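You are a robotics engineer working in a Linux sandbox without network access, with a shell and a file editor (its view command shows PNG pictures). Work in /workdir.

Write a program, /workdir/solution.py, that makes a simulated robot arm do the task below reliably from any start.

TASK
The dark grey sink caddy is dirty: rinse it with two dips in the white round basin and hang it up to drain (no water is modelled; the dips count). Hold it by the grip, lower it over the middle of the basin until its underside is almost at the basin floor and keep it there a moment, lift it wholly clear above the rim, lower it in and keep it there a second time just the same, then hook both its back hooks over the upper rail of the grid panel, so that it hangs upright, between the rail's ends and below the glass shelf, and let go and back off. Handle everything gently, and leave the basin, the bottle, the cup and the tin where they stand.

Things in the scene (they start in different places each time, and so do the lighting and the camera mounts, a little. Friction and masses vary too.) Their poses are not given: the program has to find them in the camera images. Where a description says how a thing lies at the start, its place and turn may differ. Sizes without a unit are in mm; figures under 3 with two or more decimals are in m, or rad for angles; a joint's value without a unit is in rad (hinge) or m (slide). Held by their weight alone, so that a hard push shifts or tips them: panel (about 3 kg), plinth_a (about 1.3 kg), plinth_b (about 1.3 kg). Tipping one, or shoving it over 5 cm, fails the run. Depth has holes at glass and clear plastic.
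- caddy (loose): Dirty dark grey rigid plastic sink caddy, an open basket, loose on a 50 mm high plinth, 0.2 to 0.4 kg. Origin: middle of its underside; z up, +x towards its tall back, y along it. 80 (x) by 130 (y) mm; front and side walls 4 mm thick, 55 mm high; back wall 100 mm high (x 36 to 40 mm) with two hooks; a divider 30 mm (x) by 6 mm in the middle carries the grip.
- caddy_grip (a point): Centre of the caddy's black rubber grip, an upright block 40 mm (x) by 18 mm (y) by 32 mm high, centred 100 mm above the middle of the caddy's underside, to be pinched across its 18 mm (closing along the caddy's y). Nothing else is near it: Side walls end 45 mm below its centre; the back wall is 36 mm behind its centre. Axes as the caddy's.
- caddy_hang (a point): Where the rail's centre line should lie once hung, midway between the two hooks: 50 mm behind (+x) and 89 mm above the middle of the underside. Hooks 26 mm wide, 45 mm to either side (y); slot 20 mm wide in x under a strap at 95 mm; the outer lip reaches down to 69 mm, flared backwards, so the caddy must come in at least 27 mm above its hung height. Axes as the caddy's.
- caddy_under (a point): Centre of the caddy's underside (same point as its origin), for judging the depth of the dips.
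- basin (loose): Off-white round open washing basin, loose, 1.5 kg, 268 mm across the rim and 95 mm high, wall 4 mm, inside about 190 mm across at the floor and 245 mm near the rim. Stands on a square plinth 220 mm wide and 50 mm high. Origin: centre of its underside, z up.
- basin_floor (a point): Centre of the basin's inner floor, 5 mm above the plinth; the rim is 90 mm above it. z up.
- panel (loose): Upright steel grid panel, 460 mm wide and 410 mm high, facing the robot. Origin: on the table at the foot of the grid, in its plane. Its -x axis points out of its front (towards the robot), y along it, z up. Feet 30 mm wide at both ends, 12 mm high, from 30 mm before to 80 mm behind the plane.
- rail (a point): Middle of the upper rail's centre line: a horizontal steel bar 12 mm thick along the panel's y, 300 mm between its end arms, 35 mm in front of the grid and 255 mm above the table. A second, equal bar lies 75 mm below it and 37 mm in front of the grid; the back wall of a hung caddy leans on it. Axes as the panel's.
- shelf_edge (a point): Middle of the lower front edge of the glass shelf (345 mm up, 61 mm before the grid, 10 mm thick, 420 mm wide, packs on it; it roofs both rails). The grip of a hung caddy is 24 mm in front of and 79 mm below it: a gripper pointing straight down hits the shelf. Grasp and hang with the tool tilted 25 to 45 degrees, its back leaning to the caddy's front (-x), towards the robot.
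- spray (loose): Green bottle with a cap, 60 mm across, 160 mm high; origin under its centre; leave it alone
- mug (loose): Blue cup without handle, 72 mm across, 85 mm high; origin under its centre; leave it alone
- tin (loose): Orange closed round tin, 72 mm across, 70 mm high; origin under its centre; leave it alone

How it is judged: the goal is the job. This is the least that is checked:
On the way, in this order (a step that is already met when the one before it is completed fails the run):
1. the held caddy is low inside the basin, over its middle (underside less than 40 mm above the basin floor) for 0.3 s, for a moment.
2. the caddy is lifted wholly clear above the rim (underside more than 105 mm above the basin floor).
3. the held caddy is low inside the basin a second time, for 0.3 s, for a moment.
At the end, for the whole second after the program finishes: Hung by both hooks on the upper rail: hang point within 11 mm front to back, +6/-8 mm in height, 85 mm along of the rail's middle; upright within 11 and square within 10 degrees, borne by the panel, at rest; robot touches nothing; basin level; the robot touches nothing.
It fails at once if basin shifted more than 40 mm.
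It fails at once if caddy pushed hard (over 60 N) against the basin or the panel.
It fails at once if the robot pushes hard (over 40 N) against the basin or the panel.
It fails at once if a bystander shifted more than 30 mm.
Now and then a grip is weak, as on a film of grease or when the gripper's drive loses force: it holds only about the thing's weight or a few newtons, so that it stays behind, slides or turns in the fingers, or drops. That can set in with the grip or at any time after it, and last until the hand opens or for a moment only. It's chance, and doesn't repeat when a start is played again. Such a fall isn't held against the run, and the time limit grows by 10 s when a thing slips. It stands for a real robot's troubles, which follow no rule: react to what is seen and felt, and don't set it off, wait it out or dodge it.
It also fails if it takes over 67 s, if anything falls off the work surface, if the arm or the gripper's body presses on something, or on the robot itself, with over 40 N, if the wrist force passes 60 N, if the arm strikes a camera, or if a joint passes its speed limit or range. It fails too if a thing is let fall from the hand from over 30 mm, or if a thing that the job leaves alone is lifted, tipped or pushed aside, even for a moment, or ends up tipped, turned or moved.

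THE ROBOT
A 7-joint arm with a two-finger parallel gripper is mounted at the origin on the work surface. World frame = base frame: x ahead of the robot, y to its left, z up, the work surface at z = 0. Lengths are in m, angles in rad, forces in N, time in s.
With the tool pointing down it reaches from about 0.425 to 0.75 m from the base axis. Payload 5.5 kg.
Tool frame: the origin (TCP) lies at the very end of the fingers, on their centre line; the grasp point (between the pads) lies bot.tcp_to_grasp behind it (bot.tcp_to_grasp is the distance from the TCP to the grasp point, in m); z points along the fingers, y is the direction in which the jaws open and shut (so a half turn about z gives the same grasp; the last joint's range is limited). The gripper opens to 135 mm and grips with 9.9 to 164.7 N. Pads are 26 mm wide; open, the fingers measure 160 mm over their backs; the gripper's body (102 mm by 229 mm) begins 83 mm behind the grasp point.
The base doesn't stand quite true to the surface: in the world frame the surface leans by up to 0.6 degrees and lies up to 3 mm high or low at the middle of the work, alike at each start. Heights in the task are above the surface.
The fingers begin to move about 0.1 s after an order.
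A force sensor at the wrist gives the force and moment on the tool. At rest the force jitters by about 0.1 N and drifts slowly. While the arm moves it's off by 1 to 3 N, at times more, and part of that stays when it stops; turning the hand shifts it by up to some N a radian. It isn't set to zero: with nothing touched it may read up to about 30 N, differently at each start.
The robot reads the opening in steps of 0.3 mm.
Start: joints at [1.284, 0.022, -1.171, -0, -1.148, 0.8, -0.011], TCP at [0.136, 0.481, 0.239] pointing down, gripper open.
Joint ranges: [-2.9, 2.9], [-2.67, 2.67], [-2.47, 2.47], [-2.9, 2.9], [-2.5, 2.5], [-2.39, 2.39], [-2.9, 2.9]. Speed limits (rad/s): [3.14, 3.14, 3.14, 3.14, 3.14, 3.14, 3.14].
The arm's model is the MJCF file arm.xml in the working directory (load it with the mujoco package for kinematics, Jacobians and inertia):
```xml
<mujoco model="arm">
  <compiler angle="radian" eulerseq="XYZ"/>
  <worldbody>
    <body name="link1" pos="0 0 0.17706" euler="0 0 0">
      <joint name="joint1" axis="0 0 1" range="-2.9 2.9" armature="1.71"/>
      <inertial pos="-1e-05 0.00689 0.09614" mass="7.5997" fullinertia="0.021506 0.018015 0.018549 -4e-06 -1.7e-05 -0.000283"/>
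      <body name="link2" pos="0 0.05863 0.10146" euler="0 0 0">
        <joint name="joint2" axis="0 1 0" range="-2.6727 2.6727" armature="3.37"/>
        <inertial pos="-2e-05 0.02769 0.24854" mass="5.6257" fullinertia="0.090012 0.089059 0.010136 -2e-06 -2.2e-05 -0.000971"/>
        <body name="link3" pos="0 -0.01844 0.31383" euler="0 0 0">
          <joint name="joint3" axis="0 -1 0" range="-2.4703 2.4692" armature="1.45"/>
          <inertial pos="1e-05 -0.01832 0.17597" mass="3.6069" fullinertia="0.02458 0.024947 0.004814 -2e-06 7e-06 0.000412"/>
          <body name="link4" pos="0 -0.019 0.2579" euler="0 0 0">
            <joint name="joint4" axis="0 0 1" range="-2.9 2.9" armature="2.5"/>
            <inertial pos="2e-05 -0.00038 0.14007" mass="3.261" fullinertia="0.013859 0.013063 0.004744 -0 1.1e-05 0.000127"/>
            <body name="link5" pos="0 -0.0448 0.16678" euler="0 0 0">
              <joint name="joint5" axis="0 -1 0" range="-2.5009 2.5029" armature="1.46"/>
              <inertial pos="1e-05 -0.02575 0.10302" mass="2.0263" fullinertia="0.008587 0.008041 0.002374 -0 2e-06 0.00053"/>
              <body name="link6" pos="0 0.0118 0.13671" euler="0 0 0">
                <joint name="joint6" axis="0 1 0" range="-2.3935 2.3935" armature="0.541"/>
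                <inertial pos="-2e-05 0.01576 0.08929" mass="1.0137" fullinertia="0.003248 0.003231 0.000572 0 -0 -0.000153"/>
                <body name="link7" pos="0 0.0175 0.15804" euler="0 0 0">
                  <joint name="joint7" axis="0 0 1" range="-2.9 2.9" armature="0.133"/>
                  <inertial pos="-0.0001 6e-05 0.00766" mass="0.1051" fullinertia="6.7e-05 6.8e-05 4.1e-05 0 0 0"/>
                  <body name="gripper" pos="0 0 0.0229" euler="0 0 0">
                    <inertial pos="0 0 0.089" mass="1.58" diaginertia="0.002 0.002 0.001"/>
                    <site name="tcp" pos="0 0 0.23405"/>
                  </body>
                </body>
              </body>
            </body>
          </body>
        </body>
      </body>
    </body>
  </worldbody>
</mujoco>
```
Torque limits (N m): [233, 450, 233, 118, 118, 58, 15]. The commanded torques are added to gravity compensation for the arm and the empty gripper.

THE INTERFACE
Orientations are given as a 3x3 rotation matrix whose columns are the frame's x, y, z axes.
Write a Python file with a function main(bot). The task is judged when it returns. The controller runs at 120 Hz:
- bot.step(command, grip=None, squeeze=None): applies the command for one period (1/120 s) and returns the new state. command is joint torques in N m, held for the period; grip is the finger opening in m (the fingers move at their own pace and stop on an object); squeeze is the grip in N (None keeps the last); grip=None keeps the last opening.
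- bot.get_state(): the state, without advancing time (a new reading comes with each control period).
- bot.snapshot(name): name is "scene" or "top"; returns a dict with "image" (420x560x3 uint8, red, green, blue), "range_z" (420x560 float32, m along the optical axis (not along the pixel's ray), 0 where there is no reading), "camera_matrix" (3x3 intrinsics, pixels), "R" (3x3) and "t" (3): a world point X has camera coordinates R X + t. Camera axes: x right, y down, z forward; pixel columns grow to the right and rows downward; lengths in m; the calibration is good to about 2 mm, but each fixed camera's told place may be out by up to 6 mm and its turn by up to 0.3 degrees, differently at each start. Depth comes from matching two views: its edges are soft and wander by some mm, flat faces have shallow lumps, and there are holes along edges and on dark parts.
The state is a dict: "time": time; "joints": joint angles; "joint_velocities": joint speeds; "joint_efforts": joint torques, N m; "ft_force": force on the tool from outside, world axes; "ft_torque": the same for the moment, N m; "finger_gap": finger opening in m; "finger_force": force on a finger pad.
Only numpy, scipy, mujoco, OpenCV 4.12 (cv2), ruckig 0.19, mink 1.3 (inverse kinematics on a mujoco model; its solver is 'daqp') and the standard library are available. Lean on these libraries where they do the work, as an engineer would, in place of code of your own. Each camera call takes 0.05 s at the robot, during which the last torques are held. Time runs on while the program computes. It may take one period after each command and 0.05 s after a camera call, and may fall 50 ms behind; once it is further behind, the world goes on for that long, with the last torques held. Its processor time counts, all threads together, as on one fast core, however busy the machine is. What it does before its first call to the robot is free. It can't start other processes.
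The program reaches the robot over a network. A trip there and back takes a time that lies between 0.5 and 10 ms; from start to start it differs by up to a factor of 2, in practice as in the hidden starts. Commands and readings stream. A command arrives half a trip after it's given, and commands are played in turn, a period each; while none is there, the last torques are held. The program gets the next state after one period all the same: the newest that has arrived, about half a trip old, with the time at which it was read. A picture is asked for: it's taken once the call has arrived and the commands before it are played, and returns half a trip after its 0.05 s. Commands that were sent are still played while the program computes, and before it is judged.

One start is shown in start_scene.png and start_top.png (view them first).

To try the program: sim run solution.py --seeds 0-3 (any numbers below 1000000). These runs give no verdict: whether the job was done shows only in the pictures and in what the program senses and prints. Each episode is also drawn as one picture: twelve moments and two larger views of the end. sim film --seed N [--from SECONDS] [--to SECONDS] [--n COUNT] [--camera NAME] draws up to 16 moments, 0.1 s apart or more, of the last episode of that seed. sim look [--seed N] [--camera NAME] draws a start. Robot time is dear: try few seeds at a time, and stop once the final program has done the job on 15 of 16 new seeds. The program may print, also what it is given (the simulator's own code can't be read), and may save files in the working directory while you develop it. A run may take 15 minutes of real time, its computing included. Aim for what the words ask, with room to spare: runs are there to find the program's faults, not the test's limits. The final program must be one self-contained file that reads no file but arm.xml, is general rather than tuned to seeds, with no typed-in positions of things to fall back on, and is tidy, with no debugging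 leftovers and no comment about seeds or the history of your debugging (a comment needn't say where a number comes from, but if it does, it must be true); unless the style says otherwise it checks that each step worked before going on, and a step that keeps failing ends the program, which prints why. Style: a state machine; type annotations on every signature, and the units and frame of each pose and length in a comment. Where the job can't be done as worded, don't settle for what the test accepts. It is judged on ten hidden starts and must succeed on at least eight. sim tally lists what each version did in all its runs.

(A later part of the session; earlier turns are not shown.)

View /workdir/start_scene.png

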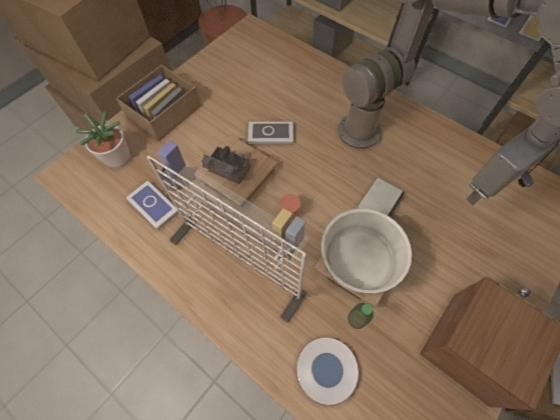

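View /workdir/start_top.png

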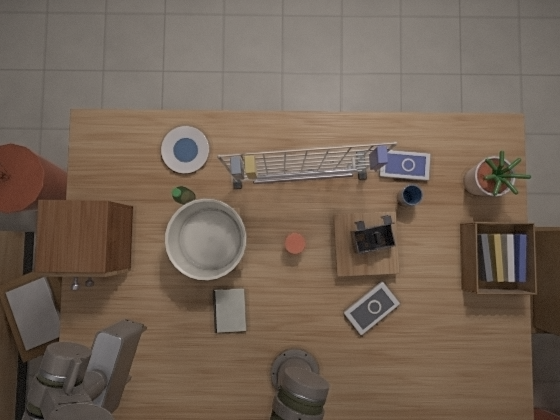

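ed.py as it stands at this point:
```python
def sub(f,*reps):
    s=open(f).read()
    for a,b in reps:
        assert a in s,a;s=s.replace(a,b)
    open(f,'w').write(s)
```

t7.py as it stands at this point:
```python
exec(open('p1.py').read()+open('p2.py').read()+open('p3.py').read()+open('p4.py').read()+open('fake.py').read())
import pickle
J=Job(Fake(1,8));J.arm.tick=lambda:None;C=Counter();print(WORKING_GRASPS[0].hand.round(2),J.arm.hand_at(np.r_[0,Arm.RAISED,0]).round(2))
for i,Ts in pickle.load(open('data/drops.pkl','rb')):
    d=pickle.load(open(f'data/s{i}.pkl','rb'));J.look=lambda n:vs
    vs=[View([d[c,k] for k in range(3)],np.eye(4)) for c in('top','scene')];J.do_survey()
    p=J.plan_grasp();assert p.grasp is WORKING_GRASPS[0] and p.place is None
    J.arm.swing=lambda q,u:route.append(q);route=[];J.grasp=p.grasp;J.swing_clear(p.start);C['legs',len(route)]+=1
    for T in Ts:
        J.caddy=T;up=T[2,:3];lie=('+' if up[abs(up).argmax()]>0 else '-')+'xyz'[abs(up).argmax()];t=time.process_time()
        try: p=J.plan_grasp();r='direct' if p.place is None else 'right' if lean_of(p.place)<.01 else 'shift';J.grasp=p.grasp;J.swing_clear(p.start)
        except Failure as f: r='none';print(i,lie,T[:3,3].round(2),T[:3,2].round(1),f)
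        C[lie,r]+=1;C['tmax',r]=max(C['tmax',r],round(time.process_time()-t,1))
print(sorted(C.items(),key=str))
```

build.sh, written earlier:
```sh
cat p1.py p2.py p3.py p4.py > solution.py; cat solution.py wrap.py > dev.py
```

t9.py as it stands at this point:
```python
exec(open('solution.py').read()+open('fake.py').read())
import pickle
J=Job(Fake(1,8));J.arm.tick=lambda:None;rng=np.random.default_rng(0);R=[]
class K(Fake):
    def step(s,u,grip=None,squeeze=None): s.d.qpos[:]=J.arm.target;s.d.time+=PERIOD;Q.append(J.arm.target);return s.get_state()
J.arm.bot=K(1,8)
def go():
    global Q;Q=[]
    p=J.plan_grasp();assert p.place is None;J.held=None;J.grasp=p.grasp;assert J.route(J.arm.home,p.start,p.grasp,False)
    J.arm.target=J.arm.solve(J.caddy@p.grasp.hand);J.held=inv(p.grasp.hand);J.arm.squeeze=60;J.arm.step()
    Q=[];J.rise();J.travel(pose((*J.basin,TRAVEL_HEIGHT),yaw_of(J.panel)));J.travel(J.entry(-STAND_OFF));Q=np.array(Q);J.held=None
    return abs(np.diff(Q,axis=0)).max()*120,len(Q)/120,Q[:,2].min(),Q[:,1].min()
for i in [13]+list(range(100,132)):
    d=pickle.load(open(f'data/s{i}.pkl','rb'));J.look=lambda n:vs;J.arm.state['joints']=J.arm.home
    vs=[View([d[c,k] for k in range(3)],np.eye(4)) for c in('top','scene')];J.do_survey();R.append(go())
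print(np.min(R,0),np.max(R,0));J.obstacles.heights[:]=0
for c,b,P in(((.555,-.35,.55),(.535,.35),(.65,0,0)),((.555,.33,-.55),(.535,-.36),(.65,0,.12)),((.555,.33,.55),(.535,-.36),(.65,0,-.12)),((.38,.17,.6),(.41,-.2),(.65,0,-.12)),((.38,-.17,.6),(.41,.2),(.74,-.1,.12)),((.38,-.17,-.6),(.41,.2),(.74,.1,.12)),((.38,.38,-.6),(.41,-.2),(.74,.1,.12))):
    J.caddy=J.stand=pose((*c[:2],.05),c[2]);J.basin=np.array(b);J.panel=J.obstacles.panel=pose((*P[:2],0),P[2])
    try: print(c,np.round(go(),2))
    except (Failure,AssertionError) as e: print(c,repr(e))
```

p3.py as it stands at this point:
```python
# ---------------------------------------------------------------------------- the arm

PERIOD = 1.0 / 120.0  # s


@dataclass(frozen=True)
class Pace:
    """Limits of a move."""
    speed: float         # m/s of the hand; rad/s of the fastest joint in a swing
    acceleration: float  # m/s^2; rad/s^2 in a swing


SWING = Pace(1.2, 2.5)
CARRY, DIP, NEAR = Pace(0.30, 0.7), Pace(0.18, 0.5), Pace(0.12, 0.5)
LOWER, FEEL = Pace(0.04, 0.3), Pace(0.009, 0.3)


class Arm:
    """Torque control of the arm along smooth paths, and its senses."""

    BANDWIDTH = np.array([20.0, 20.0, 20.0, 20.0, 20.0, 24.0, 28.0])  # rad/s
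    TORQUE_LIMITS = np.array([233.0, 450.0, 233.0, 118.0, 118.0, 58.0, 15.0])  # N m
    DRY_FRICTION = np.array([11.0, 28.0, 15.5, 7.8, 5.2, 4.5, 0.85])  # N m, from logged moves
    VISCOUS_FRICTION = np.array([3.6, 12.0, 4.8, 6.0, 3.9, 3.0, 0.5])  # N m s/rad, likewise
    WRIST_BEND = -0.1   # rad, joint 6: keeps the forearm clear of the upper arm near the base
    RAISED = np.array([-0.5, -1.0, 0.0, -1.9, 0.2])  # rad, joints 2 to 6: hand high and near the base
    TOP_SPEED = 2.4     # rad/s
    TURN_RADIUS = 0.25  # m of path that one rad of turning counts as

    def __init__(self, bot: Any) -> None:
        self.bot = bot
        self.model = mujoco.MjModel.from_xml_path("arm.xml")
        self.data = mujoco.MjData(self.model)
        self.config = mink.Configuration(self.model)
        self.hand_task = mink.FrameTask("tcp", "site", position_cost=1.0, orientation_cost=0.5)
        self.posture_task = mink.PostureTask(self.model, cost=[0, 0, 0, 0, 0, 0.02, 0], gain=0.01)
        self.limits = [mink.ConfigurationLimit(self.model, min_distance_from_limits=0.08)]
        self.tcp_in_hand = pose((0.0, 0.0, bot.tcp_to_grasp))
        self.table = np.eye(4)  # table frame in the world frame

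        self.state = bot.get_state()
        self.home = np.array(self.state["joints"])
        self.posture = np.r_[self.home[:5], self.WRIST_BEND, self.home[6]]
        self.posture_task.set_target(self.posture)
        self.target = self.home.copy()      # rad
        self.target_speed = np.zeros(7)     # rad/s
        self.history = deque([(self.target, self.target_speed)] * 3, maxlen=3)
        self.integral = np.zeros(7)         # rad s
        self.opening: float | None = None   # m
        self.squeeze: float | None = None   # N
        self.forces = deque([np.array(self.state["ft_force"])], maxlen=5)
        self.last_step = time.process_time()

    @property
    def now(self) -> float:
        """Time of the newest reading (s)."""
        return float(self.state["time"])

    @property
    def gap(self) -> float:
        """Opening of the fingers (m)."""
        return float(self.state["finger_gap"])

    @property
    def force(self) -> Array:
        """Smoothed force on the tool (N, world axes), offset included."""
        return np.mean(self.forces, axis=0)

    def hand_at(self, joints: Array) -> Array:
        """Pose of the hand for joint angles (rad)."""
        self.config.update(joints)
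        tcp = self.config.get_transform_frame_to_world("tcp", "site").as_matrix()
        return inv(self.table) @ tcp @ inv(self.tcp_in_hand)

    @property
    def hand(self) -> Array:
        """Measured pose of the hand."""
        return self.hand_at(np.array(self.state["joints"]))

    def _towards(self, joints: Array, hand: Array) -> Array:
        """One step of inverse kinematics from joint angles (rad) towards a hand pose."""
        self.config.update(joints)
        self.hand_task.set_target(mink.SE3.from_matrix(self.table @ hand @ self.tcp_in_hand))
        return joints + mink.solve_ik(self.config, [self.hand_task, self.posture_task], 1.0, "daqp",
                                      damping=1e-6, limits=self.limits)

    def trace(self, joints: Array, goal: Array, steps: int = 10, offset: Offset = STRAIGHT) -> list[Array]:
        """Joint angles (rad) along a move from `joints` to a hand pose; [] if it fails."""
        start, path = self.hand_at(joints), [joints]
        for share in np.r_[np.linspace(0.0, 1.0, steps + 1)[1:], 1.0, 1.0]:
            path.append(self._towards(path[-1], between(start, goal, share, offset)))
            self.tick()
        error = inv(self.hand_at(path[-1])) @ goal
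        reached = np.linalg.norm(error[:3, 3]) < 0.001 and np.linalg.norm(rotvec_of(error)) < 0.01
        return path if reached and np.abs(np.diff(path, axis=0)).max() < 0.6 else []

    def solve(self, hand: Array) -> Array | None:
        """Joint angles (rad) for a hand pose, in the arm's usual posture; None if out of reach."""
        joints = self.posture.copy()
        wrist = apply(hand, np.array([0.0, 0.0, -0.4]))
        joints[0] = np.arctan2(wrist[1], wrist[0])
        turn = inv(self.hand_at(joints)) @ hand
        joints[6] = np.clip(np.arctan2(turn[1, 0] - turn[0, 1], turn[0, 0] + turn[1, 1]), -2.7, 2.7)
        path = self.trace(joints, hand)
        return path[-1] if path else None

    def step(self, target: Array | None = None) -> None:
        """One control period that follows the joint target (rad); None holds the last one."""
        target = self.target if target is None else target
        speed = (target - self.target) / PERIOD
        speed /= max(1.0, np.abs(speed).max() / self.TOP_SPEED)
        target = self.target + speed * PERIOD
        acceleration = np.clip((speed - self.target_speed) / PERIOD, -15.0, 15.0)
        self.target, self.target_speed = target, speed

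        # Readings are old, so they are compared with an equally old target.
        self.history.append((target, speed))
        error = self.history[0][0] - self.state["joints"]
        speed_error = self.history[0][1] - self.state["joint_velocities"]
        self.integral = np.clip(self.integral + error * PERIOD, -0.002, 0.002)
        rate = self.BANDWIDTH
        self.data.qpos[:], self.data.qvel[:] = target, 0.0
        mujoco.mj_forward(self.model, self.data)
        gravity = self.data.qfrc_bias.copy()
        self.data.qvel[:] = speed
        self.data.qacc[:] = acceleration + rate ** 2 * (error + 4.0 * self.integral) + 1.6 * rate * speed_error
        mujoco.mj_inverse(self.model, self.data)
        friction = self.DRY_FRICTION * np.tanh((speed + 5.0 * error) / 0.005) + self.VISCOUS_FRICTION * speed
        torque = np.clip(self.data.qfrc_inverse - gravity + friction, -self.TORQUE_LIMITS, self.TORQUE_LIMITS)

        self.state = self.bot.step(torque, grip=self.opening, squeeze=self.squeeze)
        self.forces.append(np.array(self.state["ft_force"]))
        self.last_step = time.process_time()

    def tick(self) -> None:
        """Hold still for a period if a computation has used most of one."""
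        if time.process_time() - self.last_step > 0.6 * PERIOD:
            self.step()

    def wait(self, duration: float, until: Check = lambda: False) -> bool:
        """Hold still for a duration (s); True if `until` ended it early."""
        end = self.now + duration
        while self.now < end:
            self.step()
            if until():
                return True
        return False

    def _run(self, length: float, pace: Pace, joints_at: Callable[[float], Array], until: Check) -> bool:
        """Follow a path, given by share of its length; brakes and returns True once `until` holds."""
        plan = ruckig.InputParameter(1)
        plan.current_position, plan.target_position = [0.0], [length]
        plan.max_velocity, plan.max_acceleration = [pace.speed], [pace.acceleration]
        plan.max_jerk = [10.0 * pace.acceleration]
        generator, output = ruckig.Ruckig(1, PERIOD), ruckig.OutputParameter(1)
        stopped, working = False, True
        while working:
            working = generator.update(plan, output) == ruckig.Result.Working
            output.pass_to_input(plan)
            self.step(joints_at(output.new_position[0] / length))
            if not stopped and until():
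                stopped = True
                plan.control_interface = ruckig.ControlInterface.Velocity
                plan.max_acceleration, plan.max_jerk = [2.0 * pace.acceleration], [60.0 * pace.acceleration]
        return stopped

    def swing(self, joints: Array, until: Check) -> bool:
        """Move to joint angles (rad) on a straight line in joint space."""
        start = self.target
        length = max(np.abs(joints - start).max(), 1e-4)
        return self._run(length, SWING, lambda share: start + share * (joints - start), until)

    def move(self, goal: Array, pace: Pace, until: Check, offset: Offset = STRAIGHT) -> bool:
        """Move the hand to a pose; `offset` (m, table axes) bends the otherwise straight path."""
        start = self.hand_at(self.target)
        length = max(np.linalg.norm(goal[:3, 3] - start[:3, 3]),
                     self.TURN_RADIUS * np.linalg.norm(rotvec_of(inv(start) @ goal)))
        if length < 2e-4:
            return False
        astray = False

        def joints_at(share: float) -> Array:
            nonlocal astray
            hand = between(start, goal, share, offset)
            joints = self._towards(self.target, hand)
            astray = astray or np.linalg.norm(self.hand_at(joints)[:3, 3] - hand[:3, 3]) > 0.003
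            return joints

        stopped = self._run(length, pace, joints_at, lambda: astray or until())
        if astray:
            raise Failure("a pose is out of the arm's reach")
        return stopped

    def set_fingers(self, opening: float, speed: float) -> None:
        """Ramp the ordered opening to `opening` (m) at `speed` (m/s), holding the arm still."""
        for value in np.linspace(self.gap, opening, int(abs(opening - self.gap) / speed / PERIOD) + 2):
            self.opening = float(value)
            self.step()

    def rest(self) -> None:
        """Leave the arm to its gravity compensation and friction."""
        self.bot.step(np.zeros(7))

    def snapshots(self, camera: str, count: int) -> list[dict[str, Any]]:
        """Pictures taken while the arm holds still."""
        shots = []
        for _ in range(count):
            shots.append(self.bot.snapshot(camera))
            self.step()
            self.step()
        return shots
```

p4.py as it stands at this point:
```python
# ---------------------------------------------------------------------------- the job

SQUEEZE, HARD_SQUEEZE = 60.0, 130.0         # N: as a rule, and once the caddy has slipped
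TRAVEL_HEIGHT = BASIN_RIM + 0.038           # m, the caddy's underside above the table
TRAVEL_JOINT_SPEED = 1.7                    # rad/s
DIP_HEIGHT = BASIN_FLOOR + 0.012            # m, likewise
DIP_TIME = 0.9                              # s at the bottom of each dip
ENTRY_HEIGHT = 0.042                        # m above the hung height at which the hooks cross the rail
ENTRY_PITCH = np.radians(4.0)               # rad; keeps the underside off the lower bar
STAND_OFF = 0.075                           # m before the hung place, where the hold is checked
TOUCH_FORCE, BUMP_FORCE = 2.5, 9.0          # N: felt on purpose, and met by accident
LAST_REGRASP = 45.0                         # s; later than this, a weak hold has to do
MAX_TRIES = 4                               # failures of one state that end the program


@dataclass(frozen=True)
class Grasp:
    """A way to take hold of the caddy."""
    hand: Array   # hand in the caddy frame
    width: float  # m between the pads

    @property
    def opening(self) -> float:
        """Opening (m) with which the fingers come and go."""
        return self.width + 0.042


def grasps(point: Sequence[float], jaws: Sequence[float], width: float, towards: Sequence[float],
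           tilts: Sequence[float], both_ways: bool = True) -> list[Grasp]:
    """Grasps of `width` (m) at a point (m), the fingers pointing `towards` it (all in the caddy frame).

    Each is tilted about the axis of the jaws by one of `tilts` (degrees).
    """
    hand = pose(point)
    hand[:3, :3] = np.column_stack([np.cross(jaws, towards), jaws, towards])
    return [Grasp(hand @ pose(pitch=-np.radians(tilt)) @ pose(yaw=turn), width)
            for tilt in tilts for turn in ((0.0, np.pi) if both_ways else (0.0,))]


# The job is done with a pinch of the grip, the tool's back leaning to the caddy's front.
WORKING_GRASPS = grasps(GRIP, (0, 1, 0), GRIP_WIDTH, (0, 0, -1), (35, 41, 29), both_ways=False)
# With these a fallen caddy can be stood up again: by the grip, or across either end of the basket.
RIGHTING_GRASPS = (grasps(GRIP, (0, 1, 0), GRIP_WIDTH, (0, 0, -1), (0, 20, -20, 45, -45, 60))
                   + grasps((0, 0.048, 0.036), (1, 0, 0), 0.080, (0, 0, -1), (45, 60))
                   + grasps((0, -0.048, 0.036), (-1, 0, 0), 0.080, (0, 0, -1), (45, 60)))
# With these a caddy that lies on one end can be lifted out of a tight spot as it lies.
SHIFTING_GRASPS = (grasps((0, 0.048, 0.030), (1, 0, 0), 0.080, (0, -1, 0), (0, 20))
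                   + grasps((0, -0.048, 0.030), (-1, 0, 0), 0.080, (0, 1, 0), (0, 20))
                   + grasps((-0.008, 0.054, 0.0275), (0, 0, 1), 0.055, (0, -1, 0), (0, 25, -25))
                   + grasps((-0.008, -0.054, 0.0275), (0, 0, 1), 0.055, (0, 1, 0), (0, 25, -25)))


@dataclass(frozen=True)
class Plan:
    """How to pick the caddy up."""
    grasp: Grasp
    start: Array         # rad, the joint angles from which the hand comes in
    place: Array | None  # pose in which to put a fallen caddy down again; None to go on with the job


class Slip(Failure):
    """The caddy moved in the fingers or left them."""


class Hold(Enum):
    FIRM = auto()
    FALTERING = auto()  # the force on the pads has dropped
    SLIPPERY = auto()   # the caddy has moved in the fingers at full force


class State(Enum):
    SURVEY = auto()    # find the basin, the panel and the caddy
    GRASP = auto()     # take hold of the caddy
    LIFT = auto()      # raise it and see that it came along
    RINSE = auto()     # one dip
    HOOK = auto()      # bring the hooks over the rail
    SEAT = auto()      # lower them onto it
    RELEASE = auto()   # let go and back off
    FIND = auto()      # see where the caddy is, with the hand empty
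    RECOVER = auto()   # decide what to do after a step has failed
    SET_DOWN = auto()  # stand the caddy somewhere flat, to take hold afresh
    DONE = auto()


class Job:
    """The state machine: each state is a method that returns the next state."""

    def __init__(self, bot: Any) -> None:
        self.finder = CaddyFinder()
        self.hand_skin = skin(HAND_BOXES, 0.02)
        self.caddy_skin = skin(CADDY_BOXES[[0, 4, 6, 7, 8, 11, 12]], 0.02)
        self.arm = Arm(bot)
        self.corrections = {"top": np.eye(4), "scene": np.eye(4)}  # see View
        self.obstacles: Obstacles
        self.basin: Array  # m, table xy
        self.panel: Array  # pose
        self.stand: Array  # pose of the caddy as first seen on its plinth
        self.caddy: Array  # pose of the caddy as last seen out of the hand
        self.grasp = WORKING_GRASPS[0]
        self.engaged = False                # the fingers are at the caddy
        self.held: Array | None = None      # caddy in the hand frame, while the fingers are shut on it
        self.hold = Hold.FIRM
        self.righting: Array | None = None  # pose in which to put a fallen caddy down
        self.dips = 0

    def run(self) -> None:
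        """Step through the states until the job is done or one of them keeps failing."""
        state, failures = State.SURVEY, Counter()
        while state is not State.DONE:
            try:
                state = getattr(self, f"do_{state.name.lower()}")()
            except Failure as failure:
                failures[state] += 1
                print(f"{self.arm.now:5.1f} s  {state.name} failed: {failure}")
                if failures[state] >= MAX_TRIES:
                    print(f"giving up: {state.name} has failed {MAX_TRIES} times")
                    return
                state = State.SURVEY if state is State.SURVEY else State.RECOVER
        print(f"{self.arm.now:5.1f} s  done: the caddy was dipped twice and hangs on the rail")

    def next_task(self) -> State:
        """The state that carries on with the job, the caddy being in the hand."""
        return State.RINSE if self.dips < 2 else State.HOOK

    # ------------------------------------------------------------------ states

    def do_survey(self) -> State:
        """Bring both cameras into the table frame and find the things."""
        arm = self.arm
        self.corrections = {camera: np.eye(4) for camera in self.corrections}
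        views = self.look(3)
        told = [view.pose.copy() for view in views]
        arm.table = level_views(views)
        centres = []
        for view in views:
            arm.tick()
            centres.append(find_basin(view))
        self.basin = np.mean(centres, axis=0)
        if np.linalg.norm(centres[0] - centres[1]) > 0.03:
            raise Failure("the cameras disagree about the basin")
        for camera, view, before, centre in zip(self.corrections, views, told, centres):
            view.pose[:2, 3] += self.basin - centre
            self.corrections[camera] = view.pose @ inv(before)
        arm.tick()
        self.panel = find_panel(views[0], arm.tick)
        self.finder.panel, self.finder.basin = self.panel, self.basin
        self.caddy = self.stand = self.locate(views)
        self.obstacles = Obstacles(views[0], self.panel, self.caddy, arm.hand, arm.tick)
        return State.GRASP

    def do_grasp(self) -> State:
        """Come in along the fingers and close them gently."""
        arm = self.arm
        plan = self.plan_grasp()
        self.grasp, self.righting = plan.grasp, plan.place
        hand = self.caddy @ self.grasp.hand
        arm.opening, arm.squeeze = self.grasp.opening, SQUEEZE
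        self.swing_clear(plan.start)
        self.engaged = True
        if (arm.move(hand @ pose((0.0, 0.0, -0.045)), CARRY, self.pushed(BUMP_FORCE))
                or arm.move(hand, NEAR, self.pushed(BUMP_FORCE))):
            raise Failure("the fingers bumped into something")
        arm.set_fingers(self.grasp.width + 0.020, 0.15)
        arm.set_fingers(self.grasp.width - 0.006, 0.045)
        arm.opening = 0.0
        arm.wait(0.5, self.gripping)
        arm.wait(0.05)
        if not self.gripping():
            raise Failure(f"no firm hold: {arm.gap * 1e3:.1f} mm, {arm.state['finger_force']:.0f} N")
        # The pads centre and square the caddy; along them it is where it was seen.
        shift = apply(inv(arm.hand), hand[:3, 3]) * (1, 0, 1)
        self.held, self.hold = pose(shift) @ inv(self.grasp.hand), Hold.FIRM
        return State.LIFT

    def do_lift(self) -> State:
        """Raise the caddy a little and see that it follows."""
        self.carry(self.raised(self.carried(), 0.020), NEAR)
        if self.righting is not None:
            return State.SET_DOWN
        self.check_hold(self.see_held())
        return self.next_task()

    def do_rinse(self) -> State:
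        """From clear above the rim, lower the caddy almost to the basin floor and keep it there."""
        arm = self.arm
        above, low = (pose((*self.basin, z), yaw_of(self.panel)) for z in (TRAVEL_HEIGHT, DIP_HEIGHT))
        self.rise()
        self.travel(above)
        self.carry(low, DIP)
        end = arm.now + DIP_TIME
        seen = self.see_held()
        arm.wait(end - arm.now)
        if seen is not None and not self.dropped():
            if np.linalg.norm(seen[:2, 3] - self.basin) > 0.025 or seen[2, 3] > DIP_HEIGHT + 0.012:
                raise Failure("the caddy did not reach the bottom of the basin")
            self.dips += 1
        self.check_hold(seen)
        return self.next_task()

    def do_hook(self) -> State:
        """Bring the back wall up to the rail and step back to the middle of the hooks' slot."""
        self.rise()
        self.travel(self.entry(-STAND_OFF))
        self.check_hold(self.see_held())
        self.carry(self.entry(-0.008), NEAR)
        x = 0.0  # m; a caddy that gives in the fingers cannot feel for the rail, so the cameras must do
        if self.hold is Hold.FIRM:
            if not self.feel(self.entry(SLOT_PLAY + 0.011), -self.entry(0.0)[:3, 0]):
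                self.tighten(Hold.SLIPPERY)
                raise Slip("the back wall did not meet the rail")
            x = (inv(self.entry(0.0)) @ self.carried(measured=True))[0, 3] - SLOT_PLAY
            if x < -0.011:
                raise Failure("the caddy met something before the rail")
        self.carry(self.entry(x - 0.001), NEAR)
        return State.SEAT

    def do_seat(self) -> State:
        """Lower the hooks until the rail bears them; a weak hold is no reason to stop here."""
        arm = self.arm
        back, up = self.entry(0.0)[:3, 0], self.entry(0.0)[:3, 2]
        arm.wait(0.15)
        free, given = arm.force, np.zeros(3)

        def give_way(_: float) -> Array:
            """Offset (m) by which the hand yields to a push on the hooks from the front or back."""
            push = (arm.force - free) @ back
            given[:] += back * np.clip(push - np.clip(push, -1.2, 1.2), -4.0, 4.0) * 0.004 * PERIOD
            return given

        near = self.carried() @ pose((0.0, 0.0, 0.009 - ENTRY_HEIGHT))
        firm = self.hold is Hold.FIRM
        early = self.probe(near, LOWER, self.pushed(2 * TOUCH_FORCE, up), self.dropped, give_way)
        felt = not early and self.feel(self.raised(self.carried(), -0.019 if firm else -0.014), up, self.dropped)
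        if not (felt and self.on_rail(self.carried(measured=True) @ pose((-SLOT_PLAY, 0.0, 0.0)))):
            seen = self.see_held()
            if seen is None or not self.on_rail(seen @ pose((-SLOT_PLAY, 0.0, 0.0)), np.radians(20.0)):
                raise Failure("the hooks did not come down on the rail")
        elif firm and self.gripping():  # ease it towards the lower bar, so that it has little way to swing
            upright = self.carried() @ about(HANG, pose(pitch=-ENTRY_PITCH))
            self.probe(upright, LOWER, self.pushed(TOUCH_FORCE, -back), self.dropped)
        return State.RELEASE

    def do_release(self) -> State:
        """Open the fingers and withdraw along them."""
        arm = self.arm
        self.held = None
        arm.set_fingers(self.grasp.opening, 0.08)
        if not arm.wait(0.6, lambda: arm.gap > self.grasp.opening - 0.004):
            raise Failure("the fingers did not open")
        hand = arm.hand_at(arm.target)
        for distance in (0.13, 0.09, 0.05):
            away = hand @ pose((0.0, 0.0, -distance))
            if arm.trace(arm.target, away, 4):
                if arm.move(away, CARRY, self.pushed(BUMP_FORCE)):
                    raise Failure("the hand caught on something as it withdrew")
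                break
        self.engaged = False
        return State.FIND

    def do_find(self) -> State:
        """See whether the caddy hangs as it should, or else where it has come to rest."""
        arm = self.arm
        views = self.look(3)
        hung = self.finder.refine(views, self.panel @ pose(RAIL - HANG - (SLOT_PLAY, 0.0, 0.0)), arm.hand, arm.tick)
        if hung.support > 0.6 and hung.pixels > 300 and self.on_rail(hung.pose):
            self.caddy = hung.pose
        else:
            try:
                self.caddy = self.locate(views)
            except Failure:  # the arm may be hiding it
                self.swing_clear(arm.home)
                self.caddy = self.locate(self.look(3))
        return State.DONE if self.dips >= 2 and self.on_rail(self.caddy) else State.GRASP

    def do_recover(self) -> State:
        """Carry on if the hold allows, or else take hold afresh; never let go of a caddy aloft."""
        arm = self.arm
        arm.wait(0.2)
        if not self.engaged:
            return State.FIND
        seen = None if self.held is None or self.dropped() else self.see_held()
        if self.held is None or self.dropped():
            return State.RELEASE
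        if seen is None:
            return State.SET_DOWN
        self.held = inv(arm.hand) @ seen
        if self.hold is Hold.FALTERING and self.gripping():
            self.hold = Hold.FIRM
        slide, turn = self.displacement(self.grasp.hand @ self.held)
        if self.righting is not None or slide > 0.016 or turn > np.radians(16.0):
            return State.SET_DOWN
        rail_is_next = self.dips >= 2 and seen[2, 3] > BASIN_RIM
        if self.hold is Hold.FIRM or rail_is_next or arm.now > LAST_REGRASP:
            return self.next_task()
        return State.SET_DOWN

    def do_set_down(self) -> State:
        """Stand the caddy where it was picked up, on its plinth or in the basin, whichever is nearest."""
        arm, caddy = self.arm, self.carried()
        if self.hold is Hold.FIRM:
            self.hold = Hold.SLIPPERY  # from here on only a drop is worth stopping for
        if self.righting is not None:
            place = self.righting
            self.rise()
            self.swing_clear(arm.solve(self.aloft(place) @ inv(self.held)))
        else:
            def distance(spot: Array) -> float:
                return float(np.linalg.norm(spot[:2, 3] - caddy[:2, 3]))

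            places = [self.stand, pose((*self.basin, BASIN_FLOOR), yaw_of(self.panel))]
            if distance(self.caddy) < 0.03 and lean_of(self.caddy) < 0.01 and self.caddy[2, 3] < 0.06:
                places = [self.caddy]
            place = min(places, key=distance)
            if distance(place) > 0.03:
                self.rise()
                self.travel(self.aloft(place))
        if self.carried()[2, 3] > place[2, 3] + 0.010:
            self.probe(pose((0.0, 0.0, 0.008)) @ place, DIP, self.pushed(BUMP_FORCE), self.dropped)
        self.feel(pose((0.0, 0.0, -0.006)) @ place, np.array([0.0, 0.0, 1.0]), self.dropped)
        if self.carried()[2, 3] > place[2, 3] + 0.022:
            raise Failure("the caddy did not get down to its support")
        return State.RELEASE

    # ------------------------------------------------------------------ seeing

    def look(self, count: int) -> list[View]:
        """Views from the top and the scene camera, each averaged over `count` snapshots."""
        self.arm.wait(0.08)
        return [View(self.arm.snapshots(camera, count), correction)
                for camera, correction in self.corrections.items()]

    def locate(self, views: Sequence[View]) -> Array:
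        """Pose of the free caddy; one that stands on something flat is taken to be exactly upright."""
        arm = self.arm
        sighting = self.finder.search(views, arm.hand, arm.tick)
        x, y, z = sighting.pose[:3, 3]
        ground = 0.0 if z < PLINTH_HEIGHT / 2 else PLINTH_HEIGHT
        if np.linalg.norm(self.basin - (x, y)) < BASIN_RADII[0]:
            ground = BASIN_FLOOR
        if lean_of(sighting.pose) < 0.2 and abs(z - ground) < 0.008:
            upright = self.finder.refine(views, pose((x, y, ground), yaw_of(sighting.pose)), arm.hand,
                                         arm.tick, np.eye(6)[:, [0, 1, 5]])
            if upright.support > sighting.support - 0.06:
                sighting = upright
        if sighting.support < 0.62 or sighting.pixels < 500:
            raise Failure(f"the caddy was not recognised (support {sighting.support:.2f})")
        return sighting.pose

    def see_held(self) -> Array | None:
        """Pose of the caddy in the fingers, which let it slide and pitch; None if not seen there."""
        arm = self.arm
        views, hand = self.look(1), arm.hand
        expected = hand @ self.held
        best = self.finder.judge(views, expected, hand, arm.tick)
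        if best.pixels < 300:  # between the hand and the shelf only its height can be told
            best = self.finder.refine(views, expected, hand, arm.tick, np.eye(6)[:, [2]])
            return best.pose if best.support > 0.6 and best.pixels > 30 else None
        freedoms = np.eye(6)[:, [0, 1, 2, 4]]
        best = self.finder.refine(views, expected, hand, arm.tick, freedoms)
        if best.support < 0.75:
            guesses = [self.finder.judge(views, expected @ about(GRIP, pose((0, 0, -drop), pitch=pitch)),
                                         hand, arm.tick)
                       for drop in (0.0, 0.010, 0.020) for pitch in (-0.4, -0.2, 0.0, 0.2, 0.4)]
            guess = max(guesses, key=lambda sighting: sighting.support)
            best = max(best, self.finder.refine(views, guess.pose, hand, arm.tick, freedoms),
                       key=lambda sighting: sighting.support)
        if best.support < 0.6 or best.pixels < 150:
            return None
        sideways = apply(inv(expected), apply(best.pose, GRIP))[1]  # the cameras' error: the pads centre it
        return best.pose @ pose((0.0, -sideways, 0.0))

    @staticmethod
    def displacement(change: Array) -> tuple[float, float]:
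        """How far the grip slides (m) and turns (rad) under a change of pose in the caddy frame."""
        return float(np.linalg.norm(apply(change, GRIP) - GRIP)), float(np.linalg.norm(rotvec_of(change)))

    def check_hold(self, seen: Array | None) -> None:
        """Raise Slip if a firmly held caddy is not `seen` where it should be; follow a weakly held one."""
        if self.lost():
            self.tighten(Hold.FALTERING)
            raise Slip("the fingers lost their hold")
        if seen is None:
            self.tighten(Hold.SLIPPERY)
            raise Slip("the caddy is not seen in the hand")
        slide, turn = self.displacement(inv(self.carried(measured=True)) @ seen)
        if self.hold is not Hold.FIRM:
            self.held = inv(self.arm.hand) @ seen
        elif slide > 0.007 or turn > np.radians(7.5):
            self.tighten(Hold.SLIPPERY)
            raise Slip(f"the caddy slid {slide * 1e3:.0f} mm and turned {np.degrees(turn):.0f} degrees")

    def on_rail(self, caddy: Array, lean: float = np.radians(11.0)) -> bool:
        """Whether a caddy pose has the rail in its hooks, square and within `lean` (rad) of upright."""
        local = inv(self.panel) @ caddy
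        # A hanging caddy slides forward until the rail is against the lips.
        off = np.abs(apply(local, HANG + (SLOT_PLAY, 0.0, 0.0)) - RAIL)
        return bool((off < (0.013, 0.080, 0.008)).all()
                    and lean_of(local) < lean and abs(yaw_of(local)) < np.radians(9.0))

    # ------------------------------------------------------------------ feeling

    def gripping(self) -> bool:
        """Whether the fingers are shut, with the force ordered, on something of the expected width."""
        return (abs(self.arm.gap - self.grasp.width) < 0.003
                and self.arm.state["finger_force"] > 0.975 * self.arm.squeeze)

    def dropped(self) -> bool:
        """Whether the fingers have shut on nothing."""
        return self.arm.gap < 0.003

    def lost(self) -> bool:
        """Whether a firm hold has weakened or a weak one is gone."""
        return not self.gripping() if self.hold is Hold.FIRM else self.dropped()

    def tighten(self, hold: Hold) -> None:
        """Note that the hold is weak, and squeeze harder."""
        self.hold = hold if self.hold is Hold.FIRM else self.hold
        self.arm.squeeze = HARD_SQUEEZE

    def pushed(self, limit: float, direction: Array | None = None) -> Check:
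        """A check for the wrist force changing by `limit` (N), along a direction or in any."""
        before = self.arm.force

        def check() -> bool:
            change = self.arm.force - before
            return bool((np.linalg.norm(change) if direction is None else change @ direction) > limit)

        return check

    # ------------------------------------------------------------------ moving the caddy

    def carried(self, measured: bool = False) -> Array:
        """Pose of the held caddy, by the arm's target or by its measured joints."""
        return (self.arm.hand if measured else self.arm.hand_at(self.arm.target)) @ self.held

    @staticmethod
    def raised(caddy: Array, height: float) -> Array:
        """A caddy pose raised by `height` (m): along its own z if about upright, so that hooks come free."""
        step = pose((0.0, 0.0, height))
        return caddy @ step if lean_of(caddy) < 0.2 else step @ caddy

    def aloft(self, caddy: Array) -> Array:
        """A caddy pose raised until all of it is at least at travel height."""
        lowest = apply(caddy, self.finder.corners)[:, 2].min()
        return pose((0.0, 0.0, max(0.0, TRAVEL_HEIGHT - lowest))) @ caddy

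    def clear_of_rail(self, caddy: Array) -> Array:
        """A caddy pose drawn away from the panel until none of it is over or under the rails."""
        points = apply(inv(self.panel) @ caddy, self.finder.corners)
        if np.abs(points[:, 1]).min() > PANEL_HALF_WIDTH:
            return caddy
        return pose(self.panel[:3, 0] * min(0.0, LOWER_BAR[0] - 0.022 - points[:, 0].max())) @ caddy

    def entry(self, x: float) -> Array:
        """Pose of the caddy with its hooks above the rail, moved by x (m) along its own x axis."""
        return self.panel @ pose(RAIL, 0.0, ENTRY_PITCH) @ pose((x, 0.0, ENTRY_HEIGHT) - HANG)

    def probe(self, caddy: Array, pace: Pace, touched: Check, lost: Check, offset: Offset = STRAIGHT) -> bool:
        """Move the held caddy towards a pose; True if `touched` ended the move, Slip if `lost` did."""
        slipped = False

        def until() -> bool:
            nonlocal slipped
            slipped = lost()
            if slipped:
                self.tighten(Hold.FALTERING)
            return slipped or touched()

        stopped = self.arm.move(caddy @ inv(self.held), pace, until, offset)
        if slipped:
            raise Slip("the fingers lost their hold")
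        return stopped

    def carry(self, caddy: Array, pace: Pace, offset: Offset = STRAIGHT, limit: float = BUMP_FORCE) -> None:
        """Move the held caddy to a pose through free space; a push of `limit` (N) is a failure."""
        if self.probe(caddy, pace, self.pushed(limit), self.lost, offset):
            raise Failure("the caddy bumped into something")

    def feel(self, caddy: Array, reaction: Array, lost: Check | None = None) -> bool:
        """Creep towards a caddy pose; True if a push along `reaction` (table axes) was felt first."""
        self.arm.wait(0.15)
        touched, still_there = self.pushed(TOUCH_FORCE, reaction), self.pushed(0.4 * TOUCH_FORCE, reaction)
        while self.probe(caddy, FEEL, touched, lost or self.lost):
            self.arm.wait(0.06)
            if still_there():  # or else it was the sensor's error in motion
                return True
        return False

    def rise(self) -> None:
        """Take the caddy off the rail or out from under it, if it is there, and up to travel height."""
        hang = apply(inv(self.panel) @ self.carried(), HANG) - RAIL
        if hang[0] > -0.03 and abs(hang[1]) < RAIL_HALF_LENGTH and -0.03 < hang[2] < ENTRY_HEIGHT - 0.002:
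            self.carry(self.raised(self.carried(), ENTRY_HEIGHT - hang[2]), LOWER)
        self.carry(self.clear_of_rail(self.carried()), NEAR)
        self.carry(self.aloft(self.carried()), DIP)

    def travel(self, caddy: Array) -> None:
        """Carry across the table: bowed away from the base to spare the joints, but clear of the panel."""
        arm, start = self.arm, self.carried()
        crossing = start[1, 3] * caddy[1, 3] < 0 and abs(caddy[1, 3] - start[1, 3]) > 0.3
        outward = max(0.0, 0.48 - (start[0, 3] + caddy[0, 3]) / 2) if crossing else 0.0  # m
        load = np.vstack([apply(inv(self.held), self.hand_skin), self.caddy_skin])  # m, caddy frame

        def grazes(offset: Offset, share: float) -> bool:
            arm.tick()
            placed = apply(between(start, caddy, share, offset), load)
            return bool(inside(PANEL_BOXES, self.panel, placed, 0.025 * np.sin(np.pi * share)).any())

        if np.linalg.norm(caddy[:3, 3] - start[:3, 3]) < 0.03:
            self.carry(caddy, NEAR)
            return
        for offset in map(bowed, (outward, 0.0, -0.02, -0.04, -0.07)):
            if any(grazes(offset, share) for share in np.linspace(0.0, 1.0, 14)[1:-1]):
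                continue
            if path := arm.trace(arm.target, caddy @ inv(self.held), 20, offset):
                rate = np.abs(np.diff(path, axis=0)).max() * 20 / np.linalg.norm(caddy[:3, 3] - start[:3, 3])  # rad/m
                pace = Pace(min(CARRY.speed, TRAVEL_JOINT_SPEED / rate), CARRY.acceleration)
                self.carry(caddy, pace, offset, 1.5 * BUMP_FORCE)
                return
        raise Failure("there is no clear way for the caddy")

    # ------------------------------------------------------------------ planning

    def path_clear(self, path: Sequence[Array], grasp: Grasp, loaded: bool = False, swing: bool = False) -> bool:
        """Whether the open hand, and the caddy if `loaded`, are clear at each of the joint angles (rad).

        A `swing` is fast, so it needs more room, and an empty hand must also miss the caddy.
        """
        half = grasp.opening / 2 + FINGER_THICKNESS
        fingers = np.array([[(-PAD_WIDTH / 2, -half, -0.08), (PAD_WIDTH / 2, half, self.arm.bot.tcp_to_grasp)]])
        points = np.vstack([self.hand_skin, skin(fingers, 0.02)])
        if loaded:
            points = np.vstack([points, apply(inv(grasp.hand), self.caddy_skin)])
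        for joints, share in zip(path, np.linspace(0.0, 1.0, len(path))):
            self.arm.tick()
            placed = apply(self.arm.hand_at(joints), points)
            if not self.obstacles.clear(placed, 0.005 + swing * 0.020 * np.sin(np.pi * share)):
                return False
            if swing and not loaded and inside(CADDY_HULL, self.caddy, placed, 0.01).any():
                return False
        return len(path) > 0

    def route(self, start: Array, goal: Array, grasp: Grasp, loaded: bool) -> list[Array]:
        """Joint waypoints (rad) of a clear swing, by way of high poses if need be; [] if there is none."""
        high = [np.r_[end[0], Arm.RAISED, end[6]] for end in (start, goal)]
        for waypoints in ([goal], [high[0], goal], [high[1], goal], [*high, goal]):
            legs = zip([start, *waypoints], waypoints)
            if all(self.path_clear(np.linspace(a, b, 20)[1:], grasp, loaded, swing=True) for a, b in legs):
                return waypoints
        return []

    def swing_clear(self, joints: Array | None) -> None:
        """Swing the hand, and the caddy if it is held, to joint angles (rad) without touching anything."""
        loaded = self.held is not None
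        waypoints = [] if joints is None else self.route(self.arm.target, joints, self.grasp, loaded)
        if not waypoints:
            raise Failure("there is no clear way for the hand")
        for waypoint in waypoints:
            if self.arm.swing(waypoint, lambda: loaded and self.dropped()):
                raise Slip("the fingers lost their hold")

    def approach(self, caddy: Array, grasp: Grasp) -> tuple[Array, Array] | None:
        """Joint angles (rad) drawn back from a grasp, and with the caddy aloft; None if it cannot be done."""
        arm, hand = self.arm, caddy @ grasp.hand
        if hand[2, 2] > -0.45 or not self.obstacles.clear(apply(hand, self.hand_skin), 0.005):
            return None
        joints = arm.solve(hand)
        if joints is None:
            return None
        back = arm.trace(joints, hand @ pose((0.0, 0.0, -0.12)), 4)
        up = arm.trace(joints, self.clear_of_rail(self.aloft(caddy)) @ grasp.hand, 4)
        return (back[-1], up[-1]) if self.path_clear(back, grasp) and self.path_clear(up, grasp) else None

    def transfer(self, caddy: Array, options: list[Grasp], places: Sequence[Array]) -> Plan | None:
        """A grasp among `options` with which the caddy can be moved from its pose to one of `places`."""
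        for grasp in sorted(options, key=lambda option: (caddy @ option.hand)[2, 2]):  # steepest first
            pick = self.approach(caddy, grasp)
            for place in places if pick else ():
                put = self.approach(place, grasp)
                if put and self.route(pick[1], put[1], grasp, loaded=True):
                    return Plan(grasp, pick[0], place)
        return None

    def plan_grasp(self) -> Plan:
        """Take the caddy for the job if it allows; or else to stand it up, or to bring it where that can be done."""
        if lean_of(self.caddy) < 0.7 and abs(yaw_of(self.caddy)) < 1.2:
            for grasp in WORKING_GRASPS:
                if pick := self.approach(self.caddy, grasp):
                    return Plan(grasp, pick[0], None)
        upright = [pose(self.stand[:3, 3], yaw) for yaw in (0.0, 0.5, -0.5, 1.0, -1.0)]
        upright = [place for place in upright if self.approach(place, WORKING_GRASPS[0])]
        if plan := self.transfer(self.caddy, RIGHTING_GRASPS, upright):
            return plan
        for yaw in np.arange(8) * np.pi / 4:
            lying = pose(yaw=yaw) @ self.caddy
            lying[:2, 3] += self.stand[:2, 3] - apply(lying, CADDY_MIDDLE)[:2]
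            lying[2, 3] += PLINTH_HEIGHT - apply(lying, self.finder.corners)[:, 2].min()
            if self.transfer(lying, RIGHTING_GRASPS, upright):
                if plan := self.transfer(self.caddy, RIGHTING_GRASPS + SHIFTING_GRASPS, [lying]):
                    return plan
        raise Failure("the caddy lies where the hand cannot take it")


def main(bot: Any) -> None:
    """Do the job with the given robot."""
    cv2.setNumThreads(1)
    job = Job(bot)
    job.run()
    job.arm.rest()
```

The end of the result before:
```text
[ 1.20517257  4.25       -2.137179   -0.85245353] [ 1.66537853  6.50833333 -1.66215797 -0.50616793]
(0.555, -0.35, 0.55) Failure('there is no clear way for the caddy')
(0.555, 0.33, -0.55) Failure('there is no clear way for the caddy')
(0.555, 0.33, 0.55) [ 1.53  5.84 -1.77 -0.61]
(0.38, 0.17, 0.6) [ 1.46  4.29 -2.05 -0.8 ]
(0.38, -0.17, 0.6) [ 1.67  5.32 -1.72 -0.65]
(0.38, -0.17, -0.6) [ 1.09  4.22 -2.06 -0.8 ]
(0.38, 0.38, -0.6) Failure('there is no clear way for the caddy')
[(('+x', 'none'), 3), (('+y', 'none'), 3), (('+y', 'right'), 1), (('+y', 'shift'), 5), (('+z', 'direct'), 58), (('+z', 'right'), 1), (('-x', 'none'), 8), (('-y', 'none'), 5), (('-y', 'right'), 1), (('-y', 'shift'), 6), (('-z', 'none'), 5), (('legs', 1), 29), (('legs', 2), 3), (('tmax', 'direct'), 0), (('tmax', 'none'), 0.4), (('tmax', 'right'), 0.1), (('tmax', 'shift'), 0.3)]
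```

```bash
cd /workdir; sed -i 's/    except (Failure,AssertionError) as e: print(c,repr(e))/    except (Failure,AssertionError) as e:\n        l=sys.exc_info()[2].tb_next.tb_next.tb_frame.f_locals;print(c,repr(e),l["start"][:3,3].round(3),l["caddy"][:3,3].round(3),J.arm.target.round(2));J.held=inv(J.grasp.hand)\n        for b in (.1,0,-.02,-.04,-.07): print("   ",b,"".join(str(int(l["grazes"](bowed(b),s))) for s in np.linspace(0,1,14)),len(J.arm.trace(J.arm.target,l["caddy"]@inv(J.held),20,bowed(b))))/; s/^import pickle/import pickle,sys/; s/in \[13\]+list(range(100,132))/in [13]/' t9.py; python t9.py
```

```text
[ 1.64720233  5.36666667 -1.70399638 -0.61219269] [ 1.64720233  5.36666667 -1.70399638 -0.61219269]
(0.555, -0.35, 0.55) Failure('there is no clear way for the caddy') [ 0.555 -0.35   0.183] [0.535 0.35  0.183] [-1.14  0.79 -0.27  0.8  -2.11 -0.1  -1.3 ]
    0.1 00111111111110 23
    0 00111111111000 0
    -0.02 00001111111000 0
    -0.04 00001111110000 0
    -0.07 00000000000000 0
(0.555, 0.33, -0.55) Failure('there is no clear way for the caddy') [0.555 0.33  0.183] [ 0.535 -0.36   0.183] [ 1.02  0.87 -0.11 -0.71 -2.14 -0.1   1.2 ]
    0.1 01111111111100 0
    0 00111111111000 0
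    -0.02 00111111110000 0
    -0.04 00111111000000 0
    -0.07 00001000000000 0
(0.555, 0.33, 0.55) [ 1.55  5.84 -1.77 -0.62]
(0.38, 0.17, 0.6) [ 1.48  4.29 -2.05 -0.8 ]
(0.38, -0.17, 0.6) [ 1.67  5.32 -1.73 -0.66]
(0.38, -0.17, -0.6) [ 1.1   4.22 -2.07 -0.81]
(0.38, 0.38, -0.6) Failure('there is no clear way for the caddy') [0.38  0.38  0.183] [ 0.41  -0.2    0.183] [ 1.33  0.8  -0.24 -0.73 -2.3  -0.1   1.51]
    0.1 00000000000000 0
    0 00000000000000 0
    -0.02 00000000000000 0
    -0.04 00000000000000 0
    -0.07 00000000000000 0
```

```bash
cd /workdir; python - <<'E'
from ed import sub
sub('p3.py',("    WRIST_BEND = -0.1    # rad, joint 6: keeps the forearm clear of the upper arm near the base\n" if 0 else [l for l in open('p3.py') if 'WRIST_BEND =' in l][0],"""    SHOULDER = np.array([0.0, 0.0, 0.279])  # m, world frame: joint 2
    WRIST = np.array([0.0, 0.0, -0.403])    # m, hand frame: joint 6
"""),
("0.02, 0], gain=0.01)","0.2, 0])"),
('''        self.posture = np.r_[self.home[:5], self.WRIST_BEND, self.home[6]]
        self.posture_task.set_target(self.posture)
''',''),
('''towards a hand pose."""
        self.config.update(joints)
''','''towards a hand pose."""
        # The spare joint, the sixth, bends with the reach, so that the elbow neither folds nor locks.
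        reach = np.linalg.norm(apply(hand, self.WRIST) - self.SHOULDER)
        self.posture_task.set_target(np.full(7, 0.4 + 0.5 * np.tanh((reach - 0.58) / 0.12)))
        self.config.update(joints)
'''),
('''        joints = self.posture.copy()
        wrist = apply(hand, np.array([0.0, 0.0, -0.4]))
''','''        joints = self.home.copy()
        wrist = apply(hand, self.WRIST)
'''))
sub('p4.py',("(outward, 0.0, -0.02, -0.04, -0.07)","(outward, 0.0, -0.03, -0.06, -0.10)"))
s=open('t9.py').read().replace("in [13]:","in [13]+list(range(100,132)):").replace("Q[:,2].min(),Q[:,1].min()","Q[:,2].min(),Q[:,2].max(),Q[:,1].min(),abs(np.diff(Q,2,axis=0)).max()*14400");open('t9.py','w').write(s)
E
sh build.sh; export OMP_NUM_THREADS=1 OPENBLAS_NUM_THREADS=1; python t9.py; python t7.py | tail -1
```

```text
[ 1.20215999  4.25       -2.14165834 -1.51701173 -0.85875452  2.7034229 ] [ 1.6664175   6.50833333 -1.69841148 -1.2051418  -0.54742232  4.20180258]
(0.555, -0.35, 0.55) [ 1.62  6.28 -1.72 -1.01 -0.64  3.5 ]
(0.555, 0.33, -0.55) [ 1.51  7.38 -1.77 -1.09 -0.75  3.31]
(0.555, 0.33, 0.55) [ 1.69  5.84 -1.83 -1.45 -0.61  5.18]
(0.38, 0.17, 0.6) [ 1.47  4.29 -2.05 -1.37 -0.8   3.75]
(0.38, -0.17, 0.6) [ 1.67  5.31 -1.75 -1.37 -0.68  6.29]
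(0.38, -0.17, -0.6) [ 1.1   4.22 -2.07 -1.31 -0.81  3.21]
(0.38, 0.38, -0.6) [ 1.62  6.35 -1.75 -1.01 -0.7   3.93]
[(('+x', 'none'), 3), (('+y', 'right'), 2), (('+y', 'shift'), 7), (('+z', 'direct'), 58), (('+z', 'right'), 1), (('-x', 'none'), 8), (('-y', 'none'), 1), (('-y', 'right'), 4), (('-y', 'shift'), 7), (('-z', 'none'), 5), (('legs', 1), 29), (('legs', 2), 3), (('tmax', 'direct'), 0), (('tmax', 'none'), 0.5), (('tmax', 'right'), 0.1), (('tmax', 'shift'), 0.3)]
```

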